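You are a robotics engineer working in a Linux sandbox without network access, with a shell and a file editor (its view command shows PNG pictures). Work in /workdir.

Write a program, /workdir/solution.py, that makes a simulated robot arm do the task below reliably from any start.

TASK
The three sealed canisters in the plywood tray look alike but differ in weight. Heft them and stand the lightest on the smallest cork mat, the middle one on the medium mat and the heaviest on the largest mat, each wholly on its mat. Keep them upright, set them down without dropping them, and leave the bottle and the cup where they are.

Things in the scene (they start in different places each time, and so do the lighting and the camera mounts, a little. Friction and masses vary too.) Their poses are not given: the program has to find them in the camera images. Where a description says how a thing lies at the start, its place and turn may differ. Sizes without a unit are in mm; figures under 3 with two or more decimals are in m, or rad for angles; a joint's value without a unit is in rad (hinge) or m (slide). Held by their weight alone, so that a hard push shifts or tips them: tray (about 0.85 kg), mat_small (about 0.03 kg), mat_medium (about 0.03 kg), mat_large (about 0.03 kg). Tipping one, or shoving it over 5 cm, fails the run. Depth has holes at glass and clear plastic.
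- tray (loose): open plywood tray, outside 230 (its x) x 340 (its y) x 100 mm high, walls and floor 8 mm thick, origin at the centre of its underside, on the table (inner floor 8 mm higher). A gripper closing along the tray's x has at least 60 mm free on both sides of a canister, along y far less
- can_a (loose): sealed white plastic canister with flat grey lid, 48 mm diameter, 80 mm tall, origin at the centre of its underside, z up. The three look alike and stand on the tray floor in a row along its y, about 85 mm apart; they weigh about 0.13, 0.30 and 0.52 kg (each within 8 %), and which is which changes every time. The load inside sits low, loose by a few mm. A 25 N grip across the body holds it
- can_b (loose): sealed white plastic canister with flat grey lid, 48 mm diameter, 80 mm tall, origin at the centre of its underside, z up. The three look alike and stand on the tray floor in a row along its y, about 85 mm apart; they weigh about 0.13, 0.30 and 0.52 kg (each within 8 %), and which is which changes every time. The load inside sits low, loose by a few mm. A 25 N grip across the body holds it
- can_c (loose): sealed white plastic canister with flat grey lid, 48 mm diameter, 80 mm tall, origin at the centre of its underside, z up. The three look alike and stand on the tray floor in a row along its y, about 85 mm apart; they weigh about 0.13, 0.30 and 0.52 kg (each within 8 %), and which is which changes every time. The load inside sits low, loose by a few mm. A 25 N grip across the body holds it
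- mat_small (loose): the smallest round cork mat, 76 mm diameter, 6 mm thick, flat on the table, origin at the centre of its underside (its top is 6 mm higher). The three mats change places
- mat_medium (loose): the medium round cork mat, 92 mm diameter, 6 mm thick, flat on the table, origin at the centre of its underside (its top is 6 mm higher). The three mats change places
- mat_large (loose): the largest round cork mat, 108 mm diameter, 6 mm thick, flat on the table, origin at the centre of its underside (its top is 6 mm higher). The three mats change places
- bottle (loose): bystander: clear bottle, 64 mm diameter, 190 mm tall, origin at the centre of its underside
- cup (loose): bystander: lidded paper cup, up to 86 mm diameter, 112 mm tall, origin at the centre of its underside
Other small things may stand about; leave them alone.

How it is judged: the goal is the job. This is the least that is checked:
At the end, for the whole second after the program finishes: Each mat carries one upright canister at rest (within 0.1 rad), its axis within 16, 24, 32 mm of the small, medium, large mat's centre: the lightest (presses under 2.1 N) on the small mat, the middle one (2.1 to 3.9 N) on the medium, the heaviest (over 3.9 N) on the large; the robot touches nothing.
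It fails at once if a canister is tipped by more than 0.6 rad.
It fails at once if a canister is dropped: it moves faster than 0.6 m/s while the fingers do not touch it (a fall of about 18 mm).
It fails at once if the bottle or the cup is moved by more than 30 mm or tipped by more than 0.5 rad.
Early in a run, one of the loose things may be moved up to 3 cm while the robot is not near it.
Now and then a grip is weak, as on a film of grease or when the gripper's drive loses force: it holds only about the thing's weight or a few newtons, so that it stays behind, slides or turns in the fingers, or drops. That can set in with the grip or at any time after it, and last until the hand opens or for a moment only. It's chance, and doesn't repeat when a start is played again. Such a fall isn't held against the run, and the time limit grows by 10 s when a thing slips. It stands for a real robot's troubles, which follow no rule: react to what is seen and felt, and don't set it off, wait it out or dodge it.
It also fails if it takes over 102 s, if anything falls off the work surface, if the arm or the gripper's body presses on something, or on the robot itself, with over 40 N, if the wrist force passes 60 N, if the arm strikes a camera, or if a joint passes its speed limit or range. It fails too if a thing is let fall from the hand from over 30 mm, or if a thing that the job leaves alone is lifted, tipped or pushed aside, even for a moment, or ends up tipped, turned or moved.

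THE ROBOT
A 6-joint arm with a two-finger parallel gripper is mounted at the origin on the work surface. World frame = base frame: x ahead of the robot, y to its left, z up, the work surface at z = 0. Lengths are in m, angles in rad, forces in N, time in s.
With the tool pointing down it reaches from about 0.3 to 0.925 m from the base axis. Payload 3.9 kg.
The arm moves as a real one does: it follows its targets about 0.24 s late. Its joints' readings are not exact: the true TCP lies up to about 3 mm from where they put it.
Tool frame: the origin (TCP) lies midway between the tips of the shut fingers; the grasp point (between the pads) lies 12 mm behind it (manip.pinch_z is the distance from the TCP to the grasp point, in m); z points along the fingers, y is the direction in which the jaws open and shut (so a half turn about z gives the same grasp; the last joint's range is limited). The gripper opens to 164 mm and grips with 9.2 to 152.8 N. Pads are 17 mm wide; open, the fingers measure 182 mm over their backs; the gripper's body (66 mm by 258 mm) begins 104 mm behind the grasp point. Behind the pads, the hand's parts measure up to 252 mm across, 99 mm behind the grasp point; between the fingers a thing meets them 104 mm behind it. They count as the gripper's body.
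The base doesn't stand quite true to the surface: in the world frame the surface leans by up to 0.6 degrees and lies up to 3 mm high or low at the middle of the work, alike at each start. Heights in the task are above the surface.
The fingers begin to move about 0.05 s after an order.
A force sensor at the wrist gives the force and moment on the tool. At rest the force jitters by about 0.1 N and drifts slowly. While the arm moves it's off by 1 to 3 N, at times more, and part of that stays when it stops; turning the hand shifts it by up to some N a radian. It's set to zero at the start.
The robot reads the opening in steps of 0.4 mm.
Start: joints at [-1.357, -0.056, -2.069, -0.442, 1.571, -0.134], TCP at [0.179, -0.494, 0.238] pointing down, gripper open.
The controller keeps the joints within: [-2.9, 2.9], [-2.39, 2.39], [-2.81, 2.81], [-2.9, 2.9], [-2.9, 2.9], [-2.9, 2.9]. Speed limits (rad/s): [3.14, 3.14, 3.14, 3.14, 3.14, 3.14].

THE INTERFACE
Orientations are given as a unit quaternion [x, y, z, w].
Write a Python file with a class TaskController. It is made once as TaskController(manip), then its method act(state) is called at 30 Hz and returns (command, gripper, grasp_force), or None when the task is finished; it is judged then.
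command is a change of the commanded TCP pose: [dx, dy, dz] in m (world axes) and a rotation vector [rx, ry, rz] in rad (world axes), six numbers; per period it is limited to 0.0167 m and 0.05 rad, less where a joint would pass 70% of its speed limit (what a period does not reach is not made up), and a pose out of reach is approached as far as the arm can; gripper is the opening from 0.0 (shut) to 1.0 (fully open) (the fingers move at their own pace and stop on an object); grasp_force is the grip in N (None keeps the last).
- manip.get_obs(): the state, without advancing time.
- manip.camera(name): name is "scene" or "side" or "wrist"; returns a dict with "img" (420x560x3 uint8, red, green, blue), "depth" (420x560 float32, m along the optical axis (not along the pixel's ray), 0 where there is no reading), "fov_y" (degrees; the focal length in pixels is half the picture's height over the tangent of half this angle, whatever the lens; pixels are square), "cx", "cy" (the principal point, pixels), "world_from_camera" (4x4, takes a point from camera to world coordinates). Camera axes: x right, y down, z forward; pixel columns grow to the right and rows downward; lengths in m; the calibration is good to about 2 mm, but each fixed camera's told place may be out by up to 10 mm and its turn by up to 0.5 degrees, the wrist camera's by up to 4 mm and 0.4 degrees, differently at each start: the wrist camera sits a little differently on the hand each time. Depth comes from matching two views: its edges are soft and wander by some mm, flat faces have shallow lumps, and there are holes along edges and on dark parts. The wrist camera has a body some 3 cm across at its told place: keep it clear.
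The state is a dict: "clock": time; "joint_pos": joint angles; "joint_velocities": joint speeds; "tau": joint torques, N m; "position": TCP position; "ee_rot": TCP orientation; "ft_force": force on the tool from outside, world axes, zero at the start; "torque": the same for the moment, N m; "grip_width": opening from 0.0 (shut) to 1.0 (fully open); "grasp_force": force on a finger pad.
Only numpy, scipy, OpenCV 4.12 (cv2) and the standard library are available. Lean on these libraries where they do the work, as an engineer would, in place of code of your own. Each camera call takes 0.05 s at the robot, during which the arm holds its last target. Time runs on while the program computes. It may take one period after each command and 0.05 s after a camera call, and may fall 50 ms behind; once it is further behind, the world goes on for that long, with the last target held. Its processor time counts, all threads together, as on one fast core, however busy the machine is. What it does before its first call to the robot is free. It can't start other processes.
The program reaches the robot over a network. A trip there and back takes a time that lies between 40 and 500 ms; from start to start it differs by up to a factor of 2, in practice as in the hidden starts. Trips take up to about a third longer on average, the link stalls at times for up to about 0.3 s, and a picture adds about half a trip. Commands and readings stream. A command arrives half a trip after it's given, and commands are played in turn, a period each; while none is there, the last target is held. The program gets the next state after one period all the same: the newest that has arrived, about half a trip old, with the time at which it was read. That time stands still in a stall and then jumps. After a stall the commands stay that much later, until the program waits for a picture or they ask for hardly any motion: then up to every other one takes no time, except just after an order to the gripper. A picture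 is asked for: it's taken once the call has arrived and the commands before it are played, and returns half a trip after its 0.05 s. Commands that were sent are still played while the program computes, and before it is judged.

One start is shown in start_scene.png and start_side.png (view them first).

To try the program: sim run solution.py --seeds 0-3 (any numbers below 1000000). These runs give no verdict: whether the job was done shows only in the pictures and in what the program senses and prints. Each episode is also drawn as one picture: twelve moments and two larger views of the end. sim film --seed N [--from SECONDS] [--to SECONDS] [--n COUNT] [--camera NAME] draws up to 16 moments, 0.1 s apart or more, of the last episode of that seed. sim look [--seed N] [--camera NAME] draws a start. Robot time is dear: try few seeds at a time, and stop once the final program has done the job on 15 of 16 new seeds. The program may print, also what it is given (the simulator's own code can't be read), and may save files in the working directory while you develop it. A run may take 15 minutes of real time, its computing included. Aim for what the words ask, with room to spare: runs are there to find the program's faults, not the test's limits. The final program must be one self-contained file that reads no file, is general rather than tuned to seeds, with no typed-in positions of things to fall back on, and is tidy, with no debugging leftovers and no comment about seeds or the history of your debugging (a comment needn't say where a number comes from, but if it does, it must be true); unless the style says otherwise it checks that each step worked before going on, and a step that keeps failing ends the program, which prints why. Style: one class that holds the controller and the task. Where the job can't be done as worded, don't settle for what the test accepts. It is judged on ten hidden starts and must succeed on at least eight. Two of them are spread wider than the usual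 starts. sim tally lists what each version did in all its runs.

View /workdir/start_scene.png

View /workdir/start_side.png

```bash
cd /workdir; ls -la; sim --help; sim run --help; sim look --help; sim film --help; nproc; python3 -V
```

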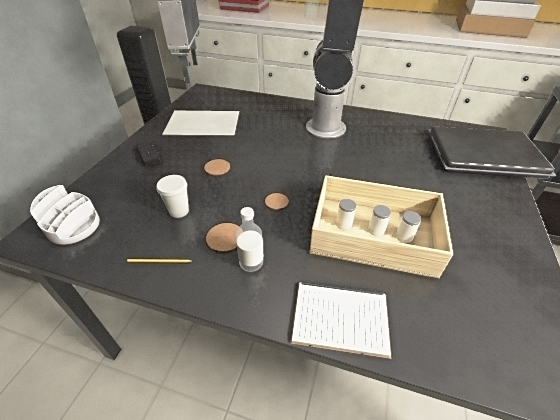

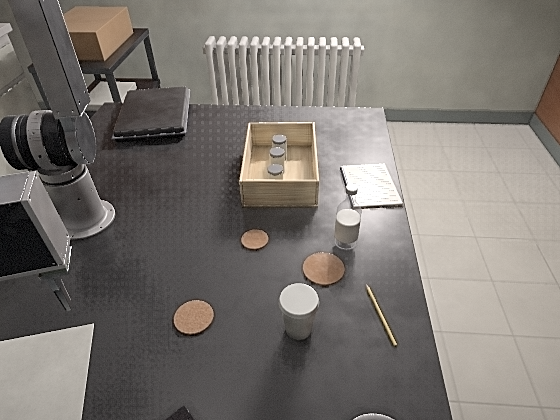

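```text
total 668
drwxr-xr-x  3 agent agent   4096 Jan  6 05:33 .
drwxr-xr-x 23 root  root    4096 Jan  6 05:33 ..
drwxr-xr-x  2 agent agent   4096 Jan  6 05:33 pics
-rw-r--r--  1 agent agent 327848 Jan  1  1970 start_scene.png
-rw-r--r--  1 agent agent 339627 Jan  1  1970 start_side.png
usage: sim [-h] {run,look,film,tally} ...

positional arguments:
  {run,look,film,tally}

options:
  -h, --help            show this help message and exit
usage: sim run [-h] [--seeds SEEDS] [--film] program

positional arguments:
  program

options:
  -h, --help     show this help message and exit
  --seeds SEEDS
  --film
usage: sim look [-h] [--seed SEED] [--camera CAMERA]

options:
  -h, --help       show this help message and exit
  --seed SEED
  --camera CAMERA
usage: sim film [-h] [--seed SEED] [--from START] [--to STOP] [--n N]
                [--camera CAMERA]

options:
  -h, --help       show this help message and exit
  --seed SEED
  --from START
  --to STOP
  --n N
  --camera CAMERA
4
Python 3.13.15
```

```bash
cd /workdir; for s in 1 2 3 4 5 6; do sim look --seed $s; done; sim look --seed 1 --camera wrist; ls pics; sim tally
```

```text
picture: /workdir/pics/look_1.png
picture: /workdir/pics/look_2.png
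picture: /workdir/pics/look_3.png
picture: /workdir/pics/look_4.png
picture: /workdir/pics/look_5.png
picture: /workdir/pics/look_6.png
picture: /workdir/pics/look_7.png
look_1.png
look_2.png
look_3.png
look_4.png
look_5.png
look_6.png
look_7.png
no runs yet
```

```bash
cd /workdir; python3 -c "
import cv2,numpy as np
I=[cv2.imread(f'pics/look_{i}.png') for i in range(1,8)]
print([i.shape for i in I])
cv2.imwrite('m.png',np.vstack([np.hstack(I[:3]),np.hstack(I[3:6])]))
"
```

View /workdir/m.png

View /workdir/pics/look_7.png

```text
[(420, 560, 3), (420, 560, 3), (420, 560, 3), (420, 560, 3), (420, 560, 3), (420, 560, 3), (420, 560, 3)]
```

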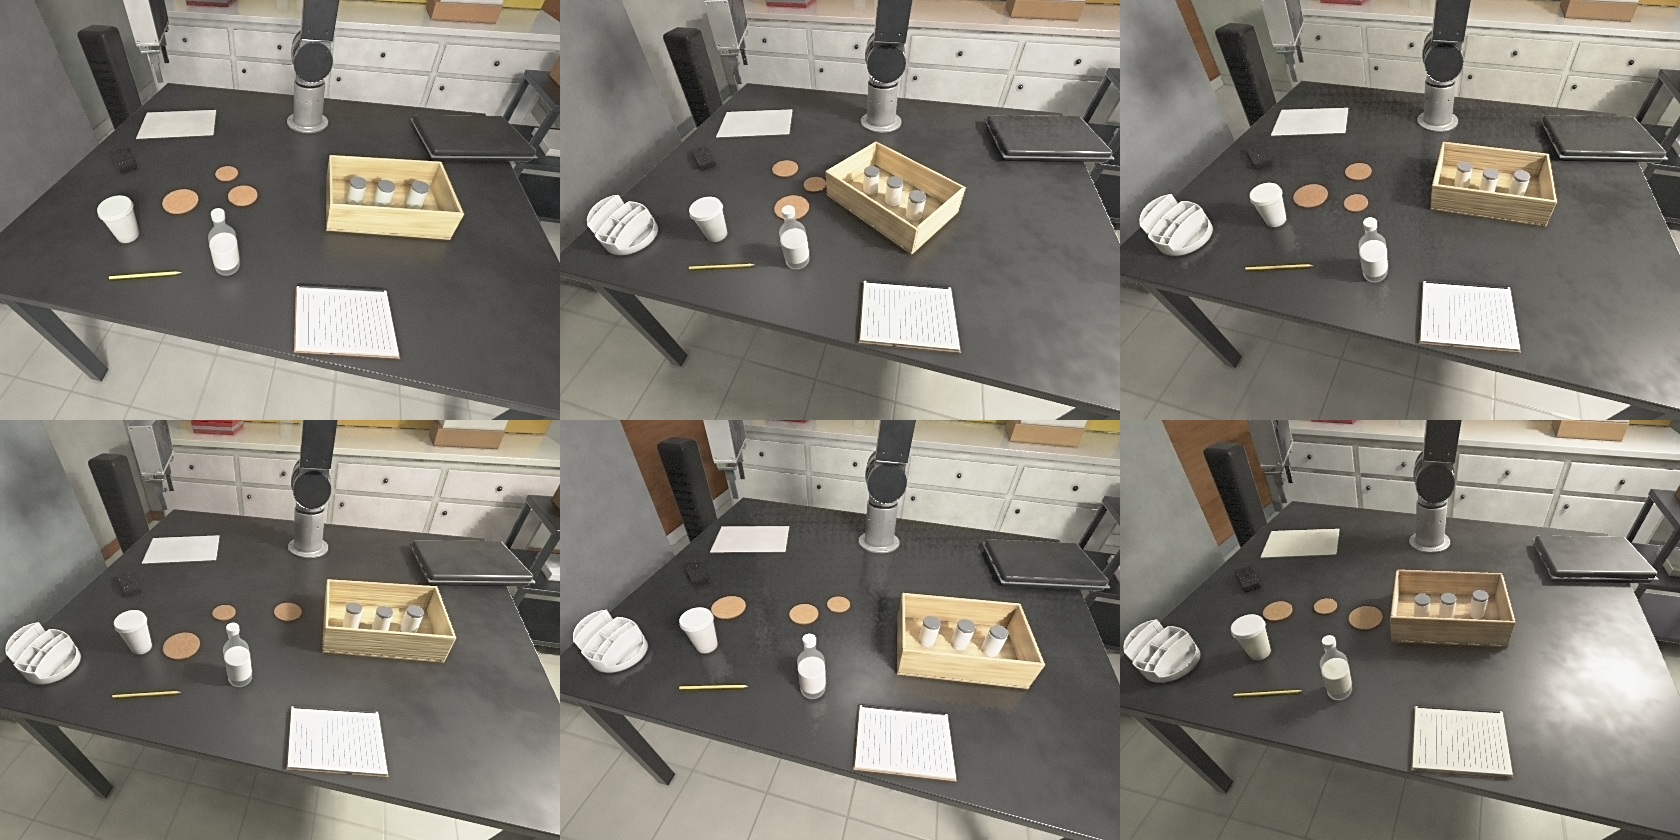

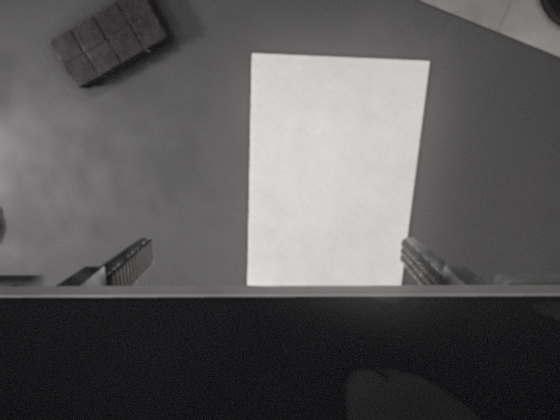

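```bash
cd /workdir; mkdir -p d; cat > probe.py <<'E'
import numpy as np, pickle, time
from scipy.spatial.transform import Rotation as R
class TaskController:
    def __init__(s,m):
        s.m=m; s.g=s.run(); s.log=[]; s.pics=[]
        print([a for a in dir(m) if not a.startswith('_')], m.pinch_z)
    def act(s,st):
        s.st=st; s.log.append(dict(st,cmd=getattr(s,'p',None)))
        try: return next(s.g)
        except StopIteration:
            pickle.dump((s.log,s.pics),open(f'd/probe_{int(time.time())}.pkl','wb')); return None
    def snap(s,n):
        c=s.m.camera(n); s.pics.append((n,c,s.m.get_obs()))
    def move(s,p,r,T,g=1.):
        n=int(T*30); p0=s.p.copy(); rv=(r*s.r.inv()).as_rotvec(); prev=0
        for i in range(1,n+1):
            u=i/n; u=u**3*(10-15*u+6*u*u); d=u-prev; prev=u
            s.p=p0+(np.array(p)-p0)*u
            yield np.r_[(np.array(p)-p0)*d,rv*d],g,25
        s.r=r
    def wait(s,T,g=1.):
        for i in range(int(T*30)): yield np.zeros(6),g,25
    def run(s):
        print(s.st)
        s.p=np.array(s.st['position']); s.r=R.from_quat(s.st['ee_rot'])
        print(s.r.as_matrix())
        for n in ('scene','side','wrist'):
            s.snap(n); c=s.pics[-1][1]; print(n,c['fov_y'],c['cx'],c['cy'],c['world_from_camera'], s.pics[-1][2]['clock'])
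        r0=s.r
        rz=lambda a:R.from_rotvec([0,0,a])*r0
        yield from s.move([.42,-.2,.33],rz(.6),2.)
        yield from s.wait(1.5); s.snap('wrist'); s.snap('scene');s.snap('side')
        yield from s.move([.5,.22,.28],rz(1.22),2.5)
        yield from s.wait(1.5); s.snap('wrist')
        yield from s.move([.5,.22,.28],rz(2.79),2.)
        yield from s.wait(1.5); s.snap('wrist')
        yield from s.move([.5,.22,.18],rz(2.79),1.,.5)
        yield from s.wait(1.5,.5); s.snap('wrist'); s.snap('scene');s.snap('side')
        yield from s.wait(1.5,0.); s.snap('wrist')
        yield from s.wait(1.5,1.)
E
sim run probe.py --seeds 2; ls d
```

```text
seed 2: ran (21.14 s)
  peaks (forces smoothed over 0.04 s; joint_speed as a share of its limit): {'wrist_N': 1.2, 'joint_speed': 0.45}
  printed:
    ['MotionError', 'camera', 'get_obs', 'pinch_z'] 0.0115
    {'clock': 0.0, 'joint_pos': array([-1.35715094, -0.05621623, -2.0695145 , -0.44137189,  1.57077084,
           -0.13415666]), 'joint_velocities': array([-0.00062742, -0.00144658,  0.0005603 , -0.00041479,  0.00078554,
           -0.00093738]), 'tau': array([ 1.29685485e-01, -3.13545886e+01,  2.94725021e+01, -7.79421389e+00,
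            1.38860335e-02, -1.01745718e-02]), 'position': array([ 0.17885256, -0.49317123,  0.23802613]), 'ee_rot': array([ 8.18789311e-01, -5.74093847e-01, -4.23738197e-04, -3.73983272e-04]), 'ft_force': array([0., 0., 0.]), 'torque': array([-0.00013001,  0.00123036,  0.00092781]), 'grasp_force': 0.0, 'grip_width': 0.9994879921979763}
    [[ 3.40832152e-01 -9.40124127e-01 -2.64501622e-04]
     [-9.40123493e-01 -3.40832231e-01  1.09895799e-03]
     [-1.12330760e-03 -1.25896028e-04 -9.99999361e-01]]
    scene 65.8289156137102 281.59115360960385 209.584476076414 [[-0.25396031  0.68047007 -0.68736063  1.23554585]
     [ 0.96699465  0.16347322 -0.19544272  0.17812851]
     [-0.02062786 -0.71430875 -0.69952663  0.69539403]
     [ 0.          0.          0.          1.        ]] 0.25
    side 53.984270041880265 282.4678805418407 216.6825167909154 [[ 0.99562201  0.07373431 -0.05744624  0.66237723]
     [ 0.09279    -0.70562132  0.70248742 -0.81920655]
     [ 0.01126213 -0.70474237 -0.70937392  0.85163291]
     [ 0.          0.          0.          1.        ]] 0.5
    wrist 59.26796113786131 283.9437662241426 207.80658429185402 [[-0.93994737 -0.33187768 -0.07972546  0.20525305]
     [-0.34131641  0.91295844  0.22362914 -0.57109586]
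     [-0.00143149  0.23741123 -0.97140818  0.4710968 ]
     [ 0.          0.          0.          1.        ]] 0.7333
seed 2 drawn, picture: /workdir/pics/film_1_2.png
1 run
probe_1799213657.pkl
```

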